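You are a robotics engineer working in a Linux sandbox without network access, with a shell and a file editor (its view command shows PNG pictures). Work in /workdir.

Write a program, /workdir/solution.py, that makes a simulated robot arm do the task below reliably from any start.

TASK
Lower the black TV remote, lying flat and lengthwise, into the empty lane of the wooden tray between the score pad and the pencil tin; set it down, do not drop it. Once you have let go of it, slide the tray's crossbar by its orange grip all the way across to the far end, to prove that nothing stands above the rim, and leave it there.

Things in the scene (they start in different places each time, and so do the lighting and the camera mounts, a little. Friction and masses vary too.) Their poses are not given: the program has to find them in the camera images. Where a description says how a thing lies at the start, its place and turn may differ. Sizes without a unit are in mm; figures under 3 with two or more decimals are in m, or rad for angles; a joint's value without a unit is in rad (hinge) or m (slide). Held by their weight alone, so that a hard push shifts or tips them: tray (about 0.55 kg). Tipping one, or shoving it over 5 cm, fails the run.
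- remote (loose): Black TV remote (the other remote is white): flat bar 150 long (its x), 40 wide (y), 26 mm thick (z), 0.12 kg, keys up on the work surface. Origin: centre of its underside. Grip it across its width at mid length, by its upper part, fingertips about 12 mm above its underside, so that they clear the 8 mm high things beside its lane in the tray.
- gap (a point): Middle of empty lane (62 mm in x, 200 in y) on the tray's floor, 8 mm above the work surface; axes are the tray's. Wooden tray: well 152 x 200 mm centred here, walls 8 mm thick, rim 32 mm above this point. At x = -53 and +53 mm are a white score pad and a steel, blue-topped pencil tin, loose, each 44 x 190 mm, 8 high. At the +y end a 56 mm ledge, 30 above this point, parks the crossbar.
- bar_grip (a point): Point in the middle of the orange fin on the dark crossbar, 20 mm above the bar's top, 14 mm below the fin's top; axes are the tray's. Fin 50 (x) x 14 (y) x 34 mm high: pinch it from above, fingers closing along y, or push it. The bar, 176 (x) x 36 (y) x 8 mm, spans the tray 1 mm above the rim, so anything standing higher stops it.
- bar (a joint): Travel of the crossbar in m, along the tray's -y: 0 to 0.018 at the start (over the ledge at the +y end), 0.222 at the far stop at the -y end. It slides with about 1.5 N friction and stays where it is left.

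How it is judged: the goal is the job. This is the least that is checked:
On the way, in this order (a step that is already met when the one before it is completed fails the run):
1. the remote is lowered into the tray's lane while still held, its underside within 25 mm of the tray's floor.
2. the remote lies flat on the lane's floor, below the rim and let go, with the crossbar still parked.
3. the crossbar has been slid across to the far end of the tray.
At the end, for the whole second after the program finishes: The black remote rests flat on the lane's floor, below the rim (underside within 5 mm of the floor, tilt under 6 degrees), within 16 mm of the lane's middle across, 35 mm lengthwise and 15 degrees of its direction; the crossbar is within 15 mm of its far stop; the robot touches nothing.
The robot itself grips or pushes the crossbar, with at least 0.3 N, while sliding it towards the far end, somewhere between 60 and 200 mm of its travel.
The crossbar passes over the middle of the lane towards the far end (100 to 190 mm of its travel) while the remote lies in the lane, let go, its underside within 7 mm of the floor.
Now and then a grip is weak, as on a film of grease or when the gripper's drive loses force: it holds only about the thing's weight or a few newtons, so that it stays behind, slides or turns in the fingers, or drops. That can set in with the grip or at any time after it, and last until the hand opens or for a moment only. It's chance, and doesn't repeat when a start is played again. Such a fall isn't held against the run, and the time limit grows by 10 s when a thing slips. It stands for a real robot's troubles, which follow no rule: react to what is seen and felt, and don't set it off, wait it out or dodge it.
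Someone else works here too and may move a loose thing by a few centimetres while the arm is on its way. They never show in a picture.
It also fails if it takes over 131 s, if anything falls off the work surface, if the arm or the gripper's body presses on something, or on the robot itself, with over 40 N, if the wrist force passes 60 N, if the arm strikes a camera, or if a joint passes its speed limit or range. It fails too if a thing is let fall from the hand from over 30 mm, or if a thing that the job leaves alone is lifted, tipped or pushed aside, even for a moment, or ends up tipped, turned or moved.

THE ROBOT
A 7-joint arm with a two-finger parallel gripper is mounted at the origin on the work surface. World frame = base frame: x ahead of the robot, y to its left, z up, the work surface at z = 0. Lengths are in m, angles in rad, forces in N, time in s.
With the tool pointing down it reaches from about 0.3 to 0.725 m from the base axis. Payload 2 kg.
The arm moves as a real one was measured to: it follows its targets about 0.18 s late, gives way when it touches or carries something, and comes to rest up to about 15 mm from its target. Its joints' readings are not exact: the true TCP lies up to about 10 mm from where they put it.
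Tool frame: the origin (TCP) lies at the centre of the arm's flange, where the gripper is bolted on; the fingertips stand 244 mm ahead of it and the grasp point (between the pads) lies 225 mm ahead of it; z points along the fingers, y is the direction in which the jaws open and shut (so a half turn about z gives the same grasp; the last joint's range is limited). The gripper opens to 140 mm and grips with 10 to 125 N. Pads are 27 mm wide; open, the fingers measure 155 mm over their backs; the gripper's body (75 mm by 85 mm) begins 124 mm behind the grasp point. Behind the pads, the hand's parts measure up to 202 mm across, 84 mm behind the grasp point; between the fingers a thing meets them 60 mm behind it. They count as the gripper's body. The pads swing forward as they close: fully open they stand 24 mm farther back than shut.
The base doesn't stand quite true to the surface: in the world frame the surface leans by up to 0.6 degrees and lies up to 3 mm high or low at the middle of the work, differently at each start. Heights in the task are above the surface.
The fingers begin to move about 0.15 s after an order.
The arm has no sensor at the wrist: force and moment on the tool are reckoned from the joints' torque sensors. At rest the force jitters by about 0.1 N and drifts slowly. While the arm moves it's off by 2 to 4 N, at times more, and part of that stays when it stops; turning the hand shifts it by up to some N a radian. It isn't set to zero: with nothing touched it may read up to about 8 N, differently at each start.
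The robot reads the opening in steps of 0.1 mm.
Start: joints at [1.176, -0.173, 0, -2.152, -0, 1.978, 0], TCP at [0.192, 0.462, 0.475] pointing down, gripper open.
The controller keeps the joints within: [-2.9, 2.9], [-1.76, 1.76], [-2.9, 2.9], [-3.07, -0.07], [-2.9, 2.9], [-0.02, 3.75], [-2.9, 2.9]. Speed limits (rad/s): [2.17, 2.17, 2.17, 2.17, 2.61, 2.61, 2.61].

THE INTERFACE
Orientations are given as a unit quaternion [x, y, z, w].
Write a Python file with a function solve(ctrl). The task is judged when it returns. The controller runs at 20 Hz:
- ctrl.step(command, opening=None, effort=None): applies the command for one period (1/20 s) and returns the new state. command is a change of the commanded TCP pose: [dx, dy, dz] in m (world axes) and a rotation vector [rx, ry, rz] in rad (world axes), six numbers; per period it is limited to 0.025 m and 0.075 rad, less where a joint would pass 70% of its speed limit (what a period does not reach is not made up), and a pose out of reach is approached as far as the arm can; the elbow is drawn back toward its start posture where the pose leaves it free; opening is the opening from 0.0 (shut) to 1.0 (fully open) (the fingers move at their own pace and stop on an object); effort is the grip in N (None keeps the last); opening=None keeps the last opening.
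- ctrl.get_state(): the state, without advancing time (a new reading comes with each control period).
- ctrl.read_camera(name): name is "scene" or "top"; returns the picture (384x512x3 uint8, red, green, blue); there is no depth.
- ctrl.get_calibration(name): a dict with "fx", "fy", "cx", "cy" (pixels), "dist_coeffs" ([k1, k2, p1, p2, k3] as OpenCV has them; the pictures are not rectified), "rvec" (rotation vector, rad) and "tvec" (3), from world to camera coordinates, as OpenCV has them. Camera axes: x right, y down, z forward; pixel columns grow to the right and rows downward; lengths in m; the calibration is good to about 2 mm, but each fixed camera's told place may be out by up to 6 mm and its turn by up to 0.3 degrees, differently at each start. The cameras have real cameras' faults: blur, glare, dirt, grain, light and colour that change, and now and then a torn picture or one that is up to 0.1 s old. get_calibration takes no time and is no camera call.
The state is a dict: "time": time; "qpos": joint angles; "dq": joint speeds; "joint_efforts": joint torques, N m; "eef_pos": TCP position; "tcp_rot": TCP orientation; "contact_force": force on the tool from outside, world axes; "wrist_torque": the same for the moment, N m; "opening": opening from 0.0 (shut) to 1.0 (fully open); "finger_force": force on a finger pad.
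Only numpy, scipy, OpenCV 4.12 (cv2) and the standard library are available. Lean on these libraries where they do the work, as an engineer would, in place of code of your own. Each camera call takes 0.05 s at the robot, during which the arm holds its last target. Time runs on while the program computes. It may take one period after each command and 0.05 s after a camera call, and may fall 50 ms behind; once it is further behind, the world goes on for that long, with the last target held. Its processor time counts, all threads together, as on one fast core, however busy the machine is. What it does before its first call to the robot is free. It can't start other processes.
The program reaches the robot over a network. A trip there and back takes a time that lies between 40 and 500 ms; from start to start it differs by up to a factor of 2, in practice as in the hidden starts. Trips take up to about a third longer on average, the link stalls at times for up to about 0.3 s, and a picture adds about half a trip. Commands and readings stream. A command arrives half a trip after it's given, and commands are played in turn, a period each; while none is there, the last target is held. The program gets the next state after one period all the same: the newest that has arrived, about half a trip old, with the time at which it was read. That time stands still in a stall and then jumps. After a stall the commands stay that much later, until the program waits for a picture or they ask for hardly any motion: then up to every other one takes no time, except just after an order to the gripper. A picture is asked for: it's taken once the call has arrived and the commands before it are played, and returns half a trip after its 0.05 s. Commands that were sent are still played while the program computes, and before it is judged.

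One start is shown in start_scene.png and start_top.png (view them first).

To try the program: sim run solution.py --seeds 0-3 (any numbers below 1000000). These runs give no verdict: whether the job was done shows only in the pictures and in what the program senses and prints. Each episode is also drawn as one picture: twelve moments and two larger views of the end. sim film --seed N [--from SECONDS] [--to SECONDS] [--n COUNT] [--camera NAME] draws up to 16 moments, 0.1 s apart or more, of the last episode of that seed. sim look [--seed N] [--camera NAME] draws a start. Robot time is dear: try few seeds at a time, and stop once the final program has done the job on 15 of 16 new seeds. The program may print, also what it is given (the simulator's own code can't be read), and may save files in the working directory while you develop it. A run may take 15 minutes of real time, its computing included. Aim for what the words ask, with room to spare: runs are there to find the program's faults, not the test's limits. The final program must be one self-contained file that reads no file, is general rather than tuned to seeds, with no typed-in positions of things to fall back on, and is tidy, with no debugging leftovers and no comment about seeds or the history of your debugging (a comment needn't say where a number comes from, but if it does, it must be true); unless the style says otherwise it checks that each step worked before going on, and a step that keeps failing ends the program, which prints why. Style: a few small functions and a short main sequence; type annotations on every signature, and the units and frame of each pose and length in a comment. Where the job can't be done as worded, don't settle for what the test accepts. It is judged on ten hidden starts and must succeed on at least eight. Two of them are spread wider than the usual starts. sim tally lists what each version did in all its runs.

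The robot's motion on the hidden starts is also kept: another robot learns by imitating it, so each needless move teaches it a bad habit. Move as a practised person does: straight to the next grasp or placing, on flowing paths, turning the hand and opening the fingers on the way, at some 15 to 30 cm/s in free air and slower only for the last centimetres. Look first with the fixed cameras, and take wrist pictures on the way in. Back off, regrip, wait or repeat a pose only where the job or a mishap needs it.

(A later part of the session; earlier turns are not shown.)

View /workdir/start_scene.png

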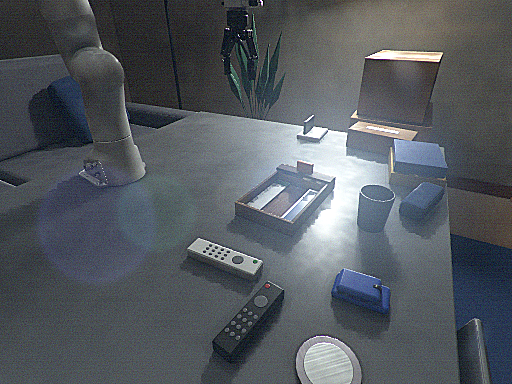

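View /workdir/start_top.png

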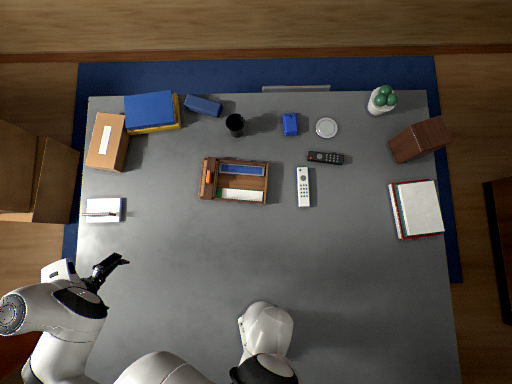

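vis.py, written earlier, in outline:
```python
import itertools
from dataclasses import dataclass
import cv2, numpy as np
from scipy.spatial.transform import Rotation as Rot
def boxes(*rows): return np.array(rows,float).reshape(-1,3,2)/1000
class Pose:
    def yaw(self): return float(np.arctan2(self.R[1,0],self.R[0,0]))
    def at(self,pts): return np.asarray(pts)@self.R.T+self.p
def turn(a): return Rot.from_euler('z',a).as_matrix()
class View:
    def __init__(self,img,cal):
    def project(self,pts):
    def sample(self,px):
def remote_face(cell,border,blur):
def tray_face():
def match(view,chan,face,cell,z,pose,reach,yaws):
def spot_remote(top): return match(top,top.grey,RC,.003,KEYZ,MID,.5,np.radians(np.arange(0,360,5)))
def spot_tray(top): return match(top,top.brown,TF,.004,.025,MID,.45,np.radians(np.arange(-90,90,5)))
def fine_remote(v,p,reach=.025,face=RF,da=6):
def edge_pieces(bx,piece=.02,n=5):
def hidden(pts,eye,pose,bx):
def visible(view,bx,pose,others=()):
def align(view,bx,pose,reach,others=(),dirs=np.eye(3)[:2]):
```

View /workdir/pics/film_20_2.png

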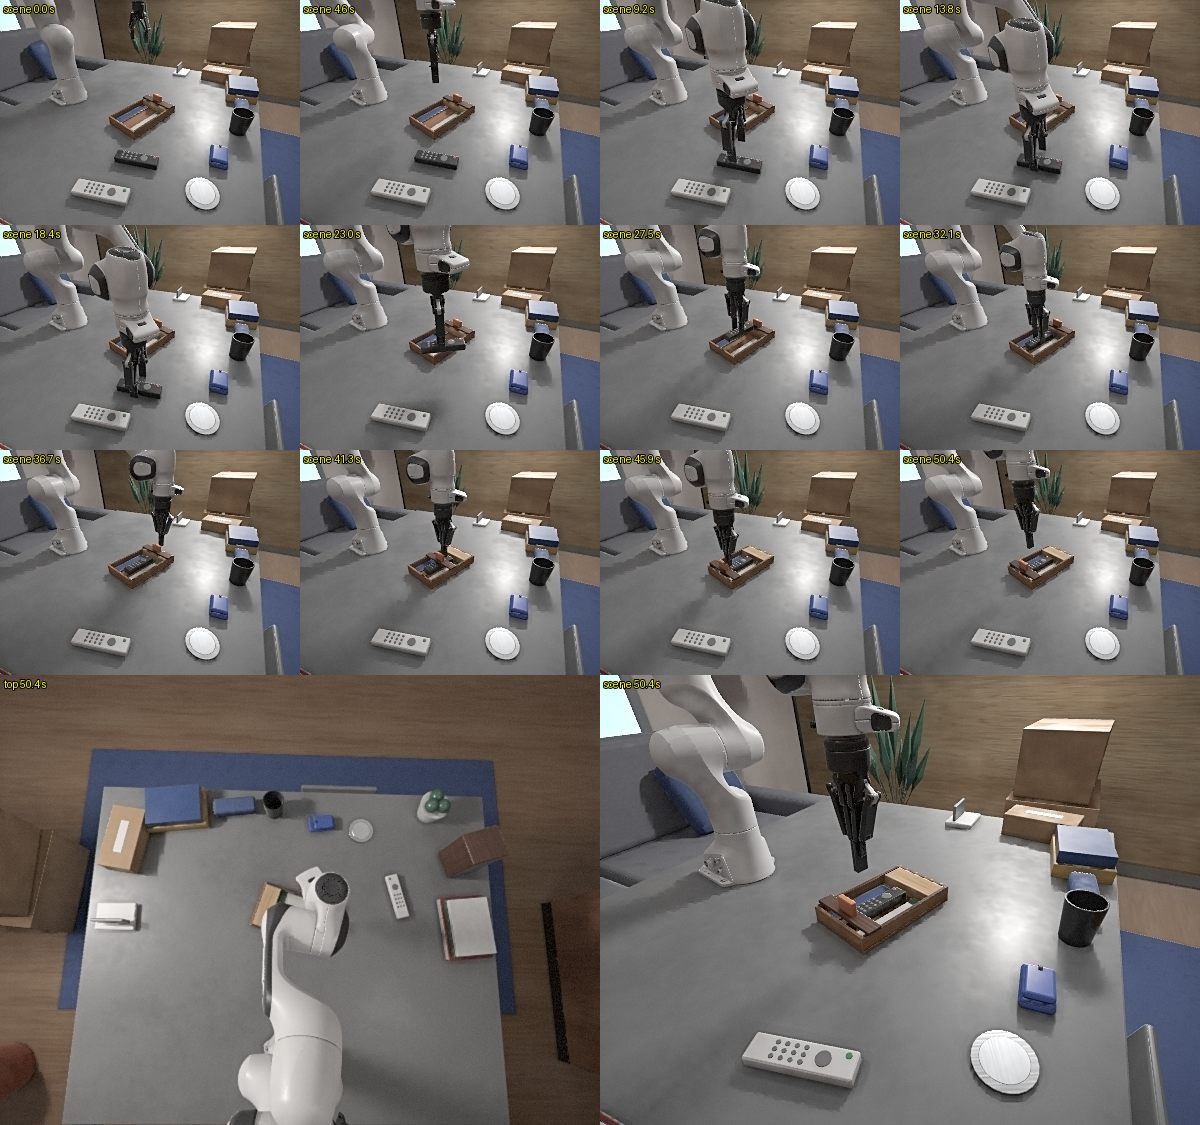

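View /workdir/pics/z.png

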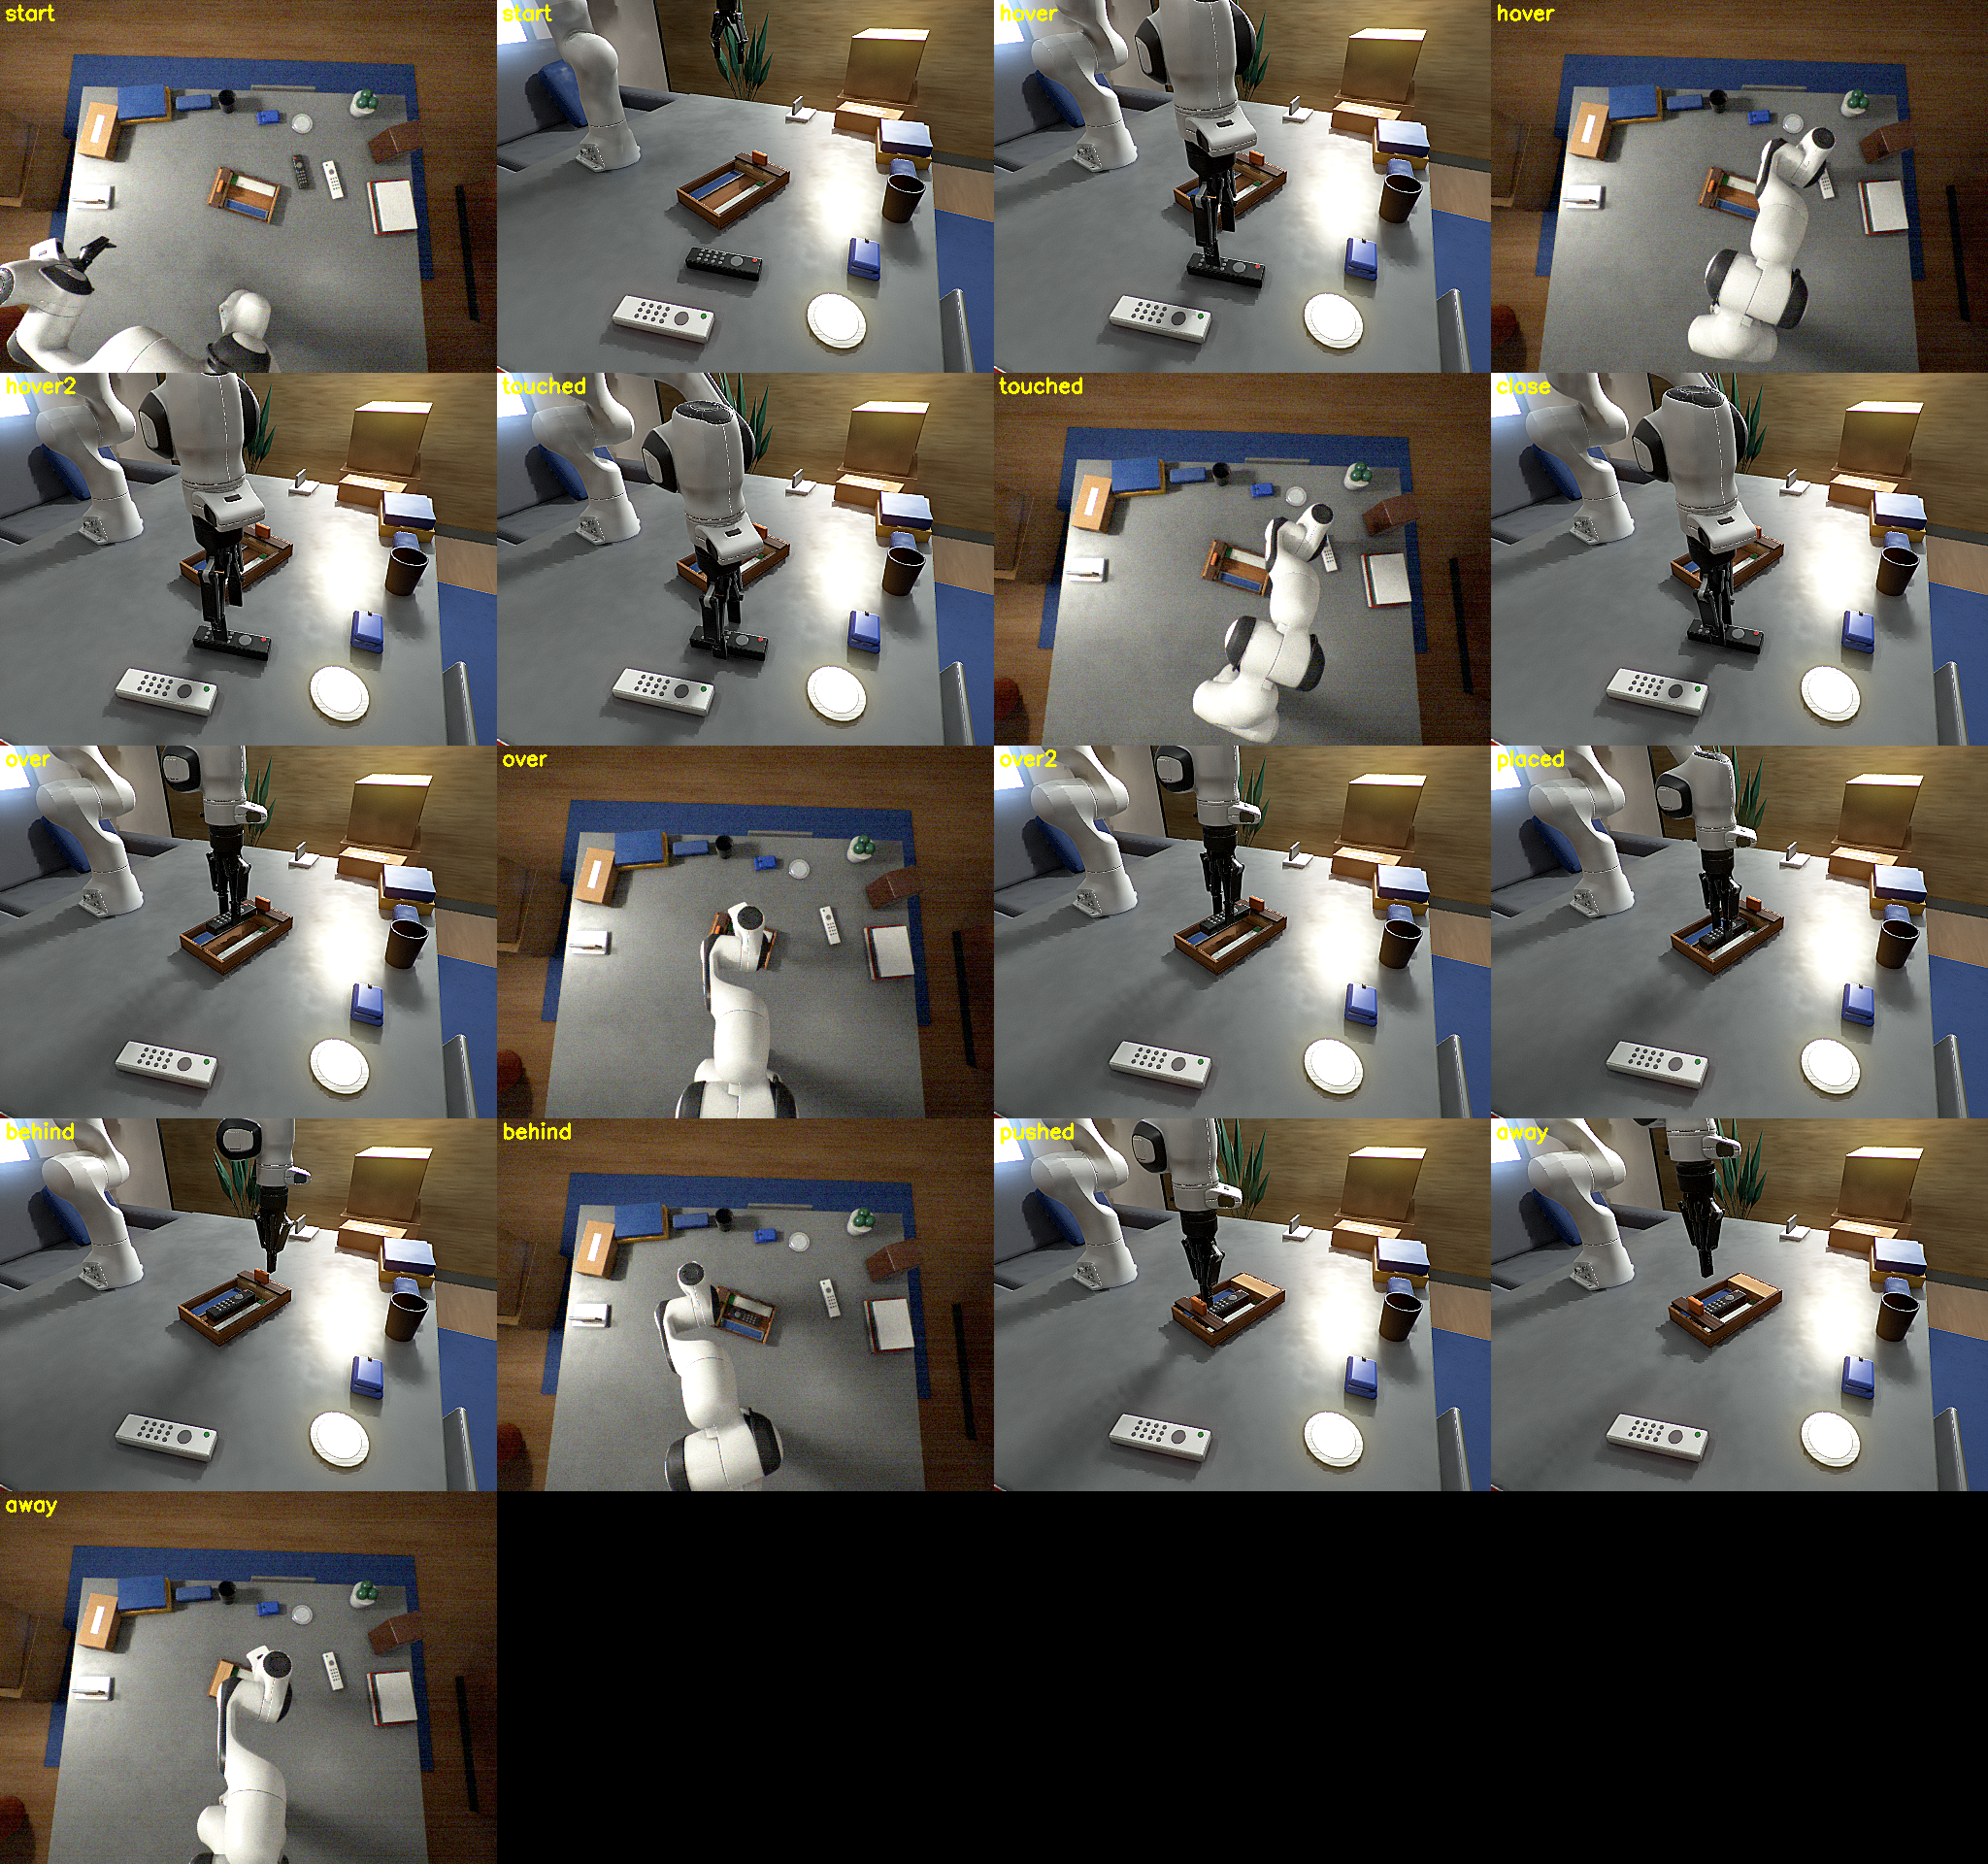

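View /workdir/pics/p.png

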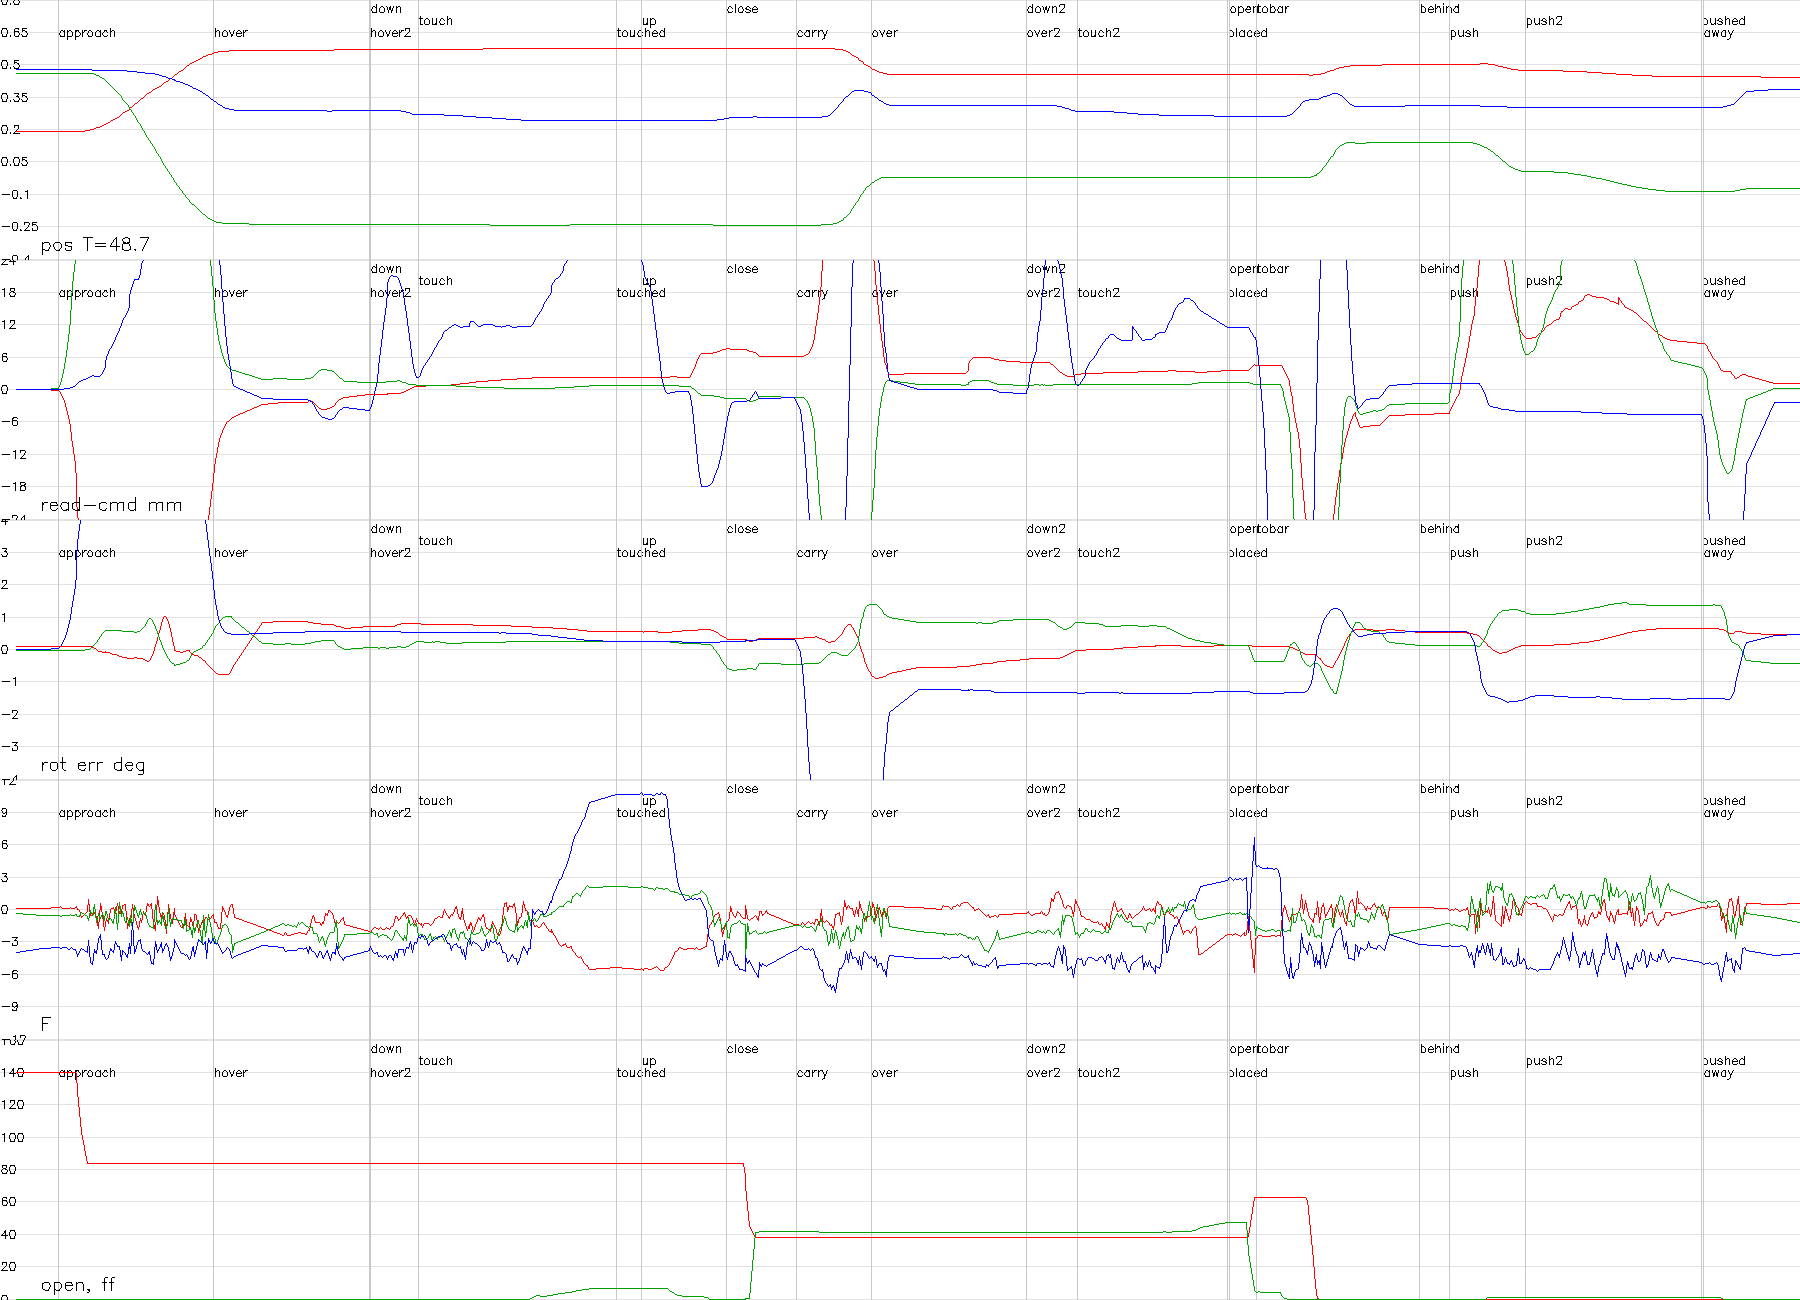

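```bash
cd /workdir; cat > t4.py <<'E'
from vis import *
import pickle
def pads(w,ext):
    h=w/2*1000
    return boxes((-13.5,13.5,h,h+7.5,ext-65,ext),(-13.5,13.5,-h-7.5,-h,ext-65,ext))
rows=[]
for s in('a2','a3'):
    d=pickle.load(open(f'log/{s}.pkl','rb'));o=[]
    for tag,n,im,st in d['pics']:
        if n=='scene' and tag in('hover2','close','over2','behind'):
            v=View(im,d['cal'][n]);w=st['opening']*.14
            p=Pose(st['eef_pos'],Rot.from_quat(st['tcp_rot']).as_matrix())
            v.raw=(255*(v.raw/255)**.7).astype(np.uint8)
            o.append(draw(v,[(pads(w,244-24*(w/.14)**2.3),p)],5,(96,128)))
    rows.append(np.hstack(o))
    for l in d['log']:
        if s=='a3' and l[0] in('touch','touch2','push2','push') :
            st=l[3];tip=st['eef_pos']+Rot.from_quat(st['tcp_rot']).apply([0,0,.244])
            if int(st['time']*20)%3==0: print(l[0],'%.2f'%st['time'],(l[1]*1e3-[0,0,244]).round(1),(tip*1e3).round(1),st['contact_force'].round(1),round(st['finger_force'],2),round(st['opening']*140,1))
cv2.imwrite('pics/z.png',np.vstack(rows))
E
python3 t4.py
```

View /workdir/pics/z.png

```text
touch 11.41 [ 515.3 -388.    23.2] [ 516.1 -383.4   25.9] [ 0.9 -0.3 -0.8] 0.0 84.0
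touch 11.59 [ 515.3 -388.    20.8] [ 516.2 -383.5   25.7] [ 0.4 -0.1 -1.2] 0.0 84.0
touch 11.72 [ 515.3 -388.    19.6] [ 516.2 -383.5   25.6] [ 0.3  0.1 -1.2] 0.0 84.0
touch 11.85 [ 515.3 -388.    17.8] [ 516.2 -383.6   25.5] [ 0.4 -0.2 -1.1] 0.0 84.0
touch 12.01 [ 515.3 -388.    16. ] [ 516.4 -383.6   25.3] [ 0.7  0.3 -1. ] 0.0 84.0
touch 12.03 [ 515.3 -388.    15.4] [ 516.4 -383.6   25.3] [ 0.5  0.2 -0.9] 0.0 84.0
touch 12.15 [ 515.3 -388.    13.6] [ 516.5 -383.7   24.7] [ 1.1  0.3 -1.1] 0.0 84.0
touch 12.18 [ 515.3 -388.    13. ] [ 516.5 -383.7   24.5] [ 2.   0.3 -0.2] 0.0 84.0
touch 12.45 [ 515.3 -388.    10.6] [ 516.6 -383.8   21.2] [ 1.  -0.2  0.6] 0.0 84.0
touch 12.64 [ 515.3 -388.     7.6] [ 516.7 -383.9   18.7] [ 1.9 -0.4 -0.7] 0.0 84.0
touch 12.78 [ 515.3 -388.     6.4] [ 516.8 -384.    17.1] [ 0.4 -0.1  0.8] 0.0 84.0
touch 12.93 [ 515.3 -388.     5.2] [ 516.9 -384.1   15.4] [ 1.  -0.4 -0.5] 0.0 84.0
touch 13.07 [ 515.3 -388.     3.4] [ 516.9 -384.2   13.7] [ 0.9  0.2 -0.4] 0.0 84.0
touch 13.23 [ 515.3 -388.     1.6] [ 517.  -384.3   12.1] [ 1.4 -0.6  0.3] 0.0 84.0
touch 13.38 [ 5.153e+02 -3.880e+02 -2.000e-01] [ 517.1 -384.3   10.4] [ 2.6 -0.  -0.7] 0.0 84.0
touch 13.52 [ 515.3 -388.    -2. ] [ 517.1 -384.4    8.8] [1.7 0.9 0.6] 0.0 84.0
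touch 13.53 [ 515.3 -388.    -2.6] [ 517.1 -384.4    8.6] [1.9 1.  0.2] 0.0 84.0
touch 13.82 [ 515.3 -388.    -5.6] [ 517.2 -384.5    5.3] [1.3 0.1 1.5] 0.0 84.0
touch 13.97 [ 515.3 -388.    -7.4] [ 517.2 -384.6    3.5] [1.2 0.6 0.3] 0.0 84.0
touch 14.12 [ 515.3 -388.    -9.2] [ 517.3 -384.6    1.8] [1.  1.1 0.1] 0.0 84.0
touch 14.28 [ 515.3 -388.   -11.6] [ 5.173e+02 -3.847e+02 -2.000e-01] [ 1.4 -0.4 -0.4] 0.0 84.0
touch 14.41 [ 515.3 -388.   -12.8] [ 517.3 -384.8   -1.7] [ 2.  -1.1  0.1] 0.0 84.0
touch 14.57 [ 515.3 -388.   -14.6] [ 517.4 -384.8   -3.7] [-0.7  0.2  0.2] 0.0 84.0
touch 14.73 [ 515.3 -388.   -16.4] [ 517.5 -384.9   -4.5] [-2.2  2.   2.9] 1.49 84.0
touch 14.85 [ 515.3 -388.   -18.2] [ 517.5 -384.9   -4.6] [-2.1  1.6  4.2] 2.43 84.0
touch 14.88 [ 515.3 -388.   -18.8] [ 517.5 -384.9   -4.6] [-2.2  1.8  3.6] 2.07 84.0
touch 15.17 [ 515.3 -388.   -21.8] [ 517.5 -384.9   -4.6] [-2.1  1.3  4.3] 2.4 84.0
touch 15.30 [ 515.3 -388.   -23.6] [ 517.5 -384.9   -4.6] [-2.3  1.5  5.4] 2.88 84.0
touch 15.47 [ 515.3 -388.   -26. ] [ 517.5 -384.9   -4.7] [-2.4  1.5  6. ] 3.28 84.0
touch 15.62 [ 515.3 -388.   -27.2] [ 517.5 -384.9   -4.7] [-2.5  1.9  7.5] 3.9 84.0
touch 15.76 [ 515.3 -388.   -27.2] [ 517.5 -384.8   -4.8] [-2.1  2.1  8.4] 4.42 84.0
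touch 15.93 [ 515.3 -388.   -27.2] [ 517.5 -384.9   -4.8] [-2.5  2.3 10.3] 5.12 84.0
touch 16.05 [ 515.3 -388.   -27.2] [ 517.5 -384.9   -4.9] [-2.8  2.3 11. ] 5.63 84.0
touch2 29.41 [554.7  13.   41.3] [554.4  11.5  42. ] [0.4 0.2 0.1] 41.49 37.8
touch2 29.55 [554.7  13.   39.5] [554.5  11.4  42. ] [ 1.2  0.1 -0.5] 41.49 37.8
touch2 29.87 [554.7  13.   35.9] [554.7  11.1  42. ] [0.9 1.2 0.3] 41.49 37.8
touch2 30.02 [554.7  13.   34.1] [554.9  10.9  41.8] [2.  0.8 0.9] 41.49 37.8
touch2 30.32 [554.7  13.   30.5] [554.8  10.8  38.4] [ 2.  -0.9 -1.4] 41.49 37.8
touch2 30.46 [554.7  13.   28.7] [554.8  10.7  36.5] [ 1.2 -0.5 -1.4] 41.49 37.8
touch2 30.46 [554.7  13.   28.1] [554.8  10.7  36.5] [ 1.2 -0.5 -1.4] 41.49 37.8
touch2 30.48 [554.7  13.   27.5] [554.8  10.7  36.2] [ 1.  -0.5 -1.9] 41.49 37.8
touch2 30.77 [554.7  13.   25.1] [554.9  10.6  32.7] [ 0.6  0.6 -0.2] 41.49 37.8
touch2 31.07 [554.7  13.   21.5] [554.9  10.5  29.1] [ 1.9  0.6 -0.8] 41.49 37.8
touch2 31.20 [554.7  13.   19.7] [554.9  10.4  27.6] [1.5 0.3 0.1] 41.49 37.8
touch2 31.38 [554.7  13.   16.7] [554.9  10.4  25.3] [ 1.4  0.6 -1.5] 41.49 37.8
touch2 31.52 [554.7  13.   16.1] [554.9  10.3  23.7] [ 0.7  0.6 -0.7] 41.53 37.8
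touch2 31.67 [554.7  13.   14.3] [555.4  10.3  23.4] [ 0.4 -0.1  0.9] 41.67 37.8
touch2 31.82 [554.7  13.   12.5] [555.8  10.3  23.3] [ 0.  -0.6  2.2] 41.72 37.8
touch2 31.96 [554.7  13.   10.7] [555.8  10.3  23.1] [ 0.5 -0.3  2.4] 41.8 37.8
touch2 32.10 [554.7  13.    8.9] [555.9  10.3  23. ] [-0.1  0.3  3.4] 41.87 37.8
touch2 32.28 [554.7  13.    7.7] [556.1  10.3  22.7] [-1.   0.3  3.9] 41.97 37.8
touch2 32.40 [554.7  13.    7.7] [556.3  10.3  22.6] [-1.6 -0.5  5. ] 42.04 37.8
touch2 32.57 [554.7  13.    7.7] [556.6  10.3  22.4] [-2.3 -0.8  6.3] 42.13 37.8
push 39.02 [548.7 177.7  71. ] [545.6 176.4  67.6] [ 0.9 -0.5  0.9] 0.0 0.0
push 39.15 [549.  173.1  71. ] [545.6 176.4  67.6] [ 0.7 -0.5  1. ] 0.0 0.0
push 39.45 [550.7 143.9  71. ] [545.7 176.   67.6] [1.  0.3 0.4] 0.0 0.0
push 39.49 [551.  137.3  71. ] [545.8 175.5  67.6] [1.1 1.1 0.2] 0.0 0.0
push 39.75 [553.2 100.5  71. ] [549.3 164.2  67.4] [0.5 1.2 1.4] 0.0 0.0
push 39.77 [553.6  93.   71. ] [549.7 163.   67.4] [0.3 0.  1.1] 0.0 0.0
push 40.08 [555.9  52.7  71. ] [556.3 135.6  67.4] [ 1.3  4.2 -1.5] 0.87 0.0
push 40.23 [556.7  38.9  71. ] [558.3 113.5  67.3] [ 0.5  3.4 -0.6] 0.9 0.0
push 40.37 [557.2  31.   71. ] [559.4  91.9  67.3] [0.4 2.6 0.3] 0.89 0.0
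push 40.51 [557.3  29.5  71. ] [560.3  70.3  67.2] [0.6 2.1 0.5] 0.87 0.0
push 40.67 [557.3  29.5  71. ] [561.   50.   67.1] [-0.1  1.9 -0.6] 0.84 0.0
push 40.83 [557.3  29.5  71. ] [561.2  37.7  67.1] [ 2.   1.7 -0.2] 0.79 0.0
push2 41.10 [557.3  29.3  71. ] [561.3  30.9  67.1] [0.8 1.4 0.1] 0.53 0.0
push2 41.10 [557.3  29.   71. ] [561.3  30.9  67.1] [0.8 1.4 0.1] 0.53 0.0
push2 41.25 [557.4  27.7  71. ] [561.3  30.9  67.1] [ 0.7  1.4 -0.3] 0.64 0.0
push2 41.29 [557.4  27.   71. ] [561.3  30.9  67.1] [ 0.9  1.3 -0.4] 0.57 0.0
push2 41.59 [557.7  22.4  71. ] [561.3  30.9  67.1] [ 1.1  1.9 -0.6] 0.75 0.0
push2 41.72 [557.9  18.7  71. ] [561.3  30.5  67.1] [ 0.3  2.  -0.4] 0.76 0.0
push2 41.89 [558.1  14.2  71. ] [561.4  28.7  67.1] [-0.2  1.3  0.8] 0.77 0.0
push2 42.03 [558.4   9.1  71. ] [561.4  26.2  67.1] [ 0.6  1.9 -0.8] 0.77 0.0
push2 42.19 [558.7   3.6  71. ] [561.5  22.7  67.1] [-1.1  0.8 -0.4] 0.77 0.0
push2 42.46 [559.3  -6.5  71. ] [561.7  15.1  67.1] [ 0.1  2.4 -1.6] 0.78 0.0
push2 42.60 [559.7 -12.8  71. ] [561.8  10.4  67.1] [ 0.2  2.6 -0.9] 0.78 0.0
push2 42.62 [559.8 -15.   71. ] [561.8   9.8  67.1] [-0.6  2.8 -1.4] 0.78 0.0
push2 42.64 [559.9 -17.1  71. ] [561.8   8.9  67.1] [-0.4  2.9 -0.9] 0.79 0.0
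push2 42.90 [560.4 -25.6  71. ] [562.   -0.8  67.1] [ 0.2  1.2 -2.2] 0.79 0.0
push2 43.09 [561.  -35.6  71. ] [562.1  -8.6  67.1] [ 2.   3.  -2.1] 0.79 0.0
push2 43.24 [561.2 -39.4  71. ] [562.3 -14.7  67.2] [0.4 1.9 0.2] 0.79 -0.0
push2 43.39 [561.5 -44.6  71. ] [562.4 -20.6  67.3] [ 1.7  0.9 -1.4] 0.78 -0.0
push2 43.53 [561.9 -50.7  71. ] [562.4 -25.2  67.3] [ 0.8  3.6 -0.5] 0.78 -0.0
push2 43.65 [561.9 -52.1  71. ] [562.5 -29.3  67.4] [ 0.7  0.8 -2. ] 0.79 -0.0
push2 43.80 [562.2 -56.6  71. ] [562.6 -35.   67.5] [ 0.5  2.3 -1.1] 0.79 -0.0
push2 43.95 [562.3 -58.4  71. ] [562.6 -40.5  67.6] [ 1.7  2.1 -0.6] 0.78 -0.0
push2 43.98 [562.4 -59.1  71. ] [562.6 -41.6  67.6] [ 1.2  2.8 -1. ] 0.78 -0.0
push2 44.12 [562.4 -60.7  71. ] [562.5 -45.7  67.7] [ 1.1  3.3 -1.7] 0.77 -0.0
push2 44.13 [562.5 -61.1  71. ] [562.5 -46.2  67.7] [ 0.9  2.8 -1.8] 0.77 -0.0
push2 44.56 [562.5 -61.5  71. ] [561.6 -55.6  67.7] [ 0.7  2.9 -1.6] 0.76 -0.0
push2 44.73 [562.5 -61.5  71. ] [561.4 -57.7  67.7] [ 1.8  2.6 -1.8] 0.76 -0.0
push2 44.85 [562.5 -61.5  71. ] [561.3 -58.5  67.7] [ 1.   2.9 -1.7] 0.75 -0.0
```

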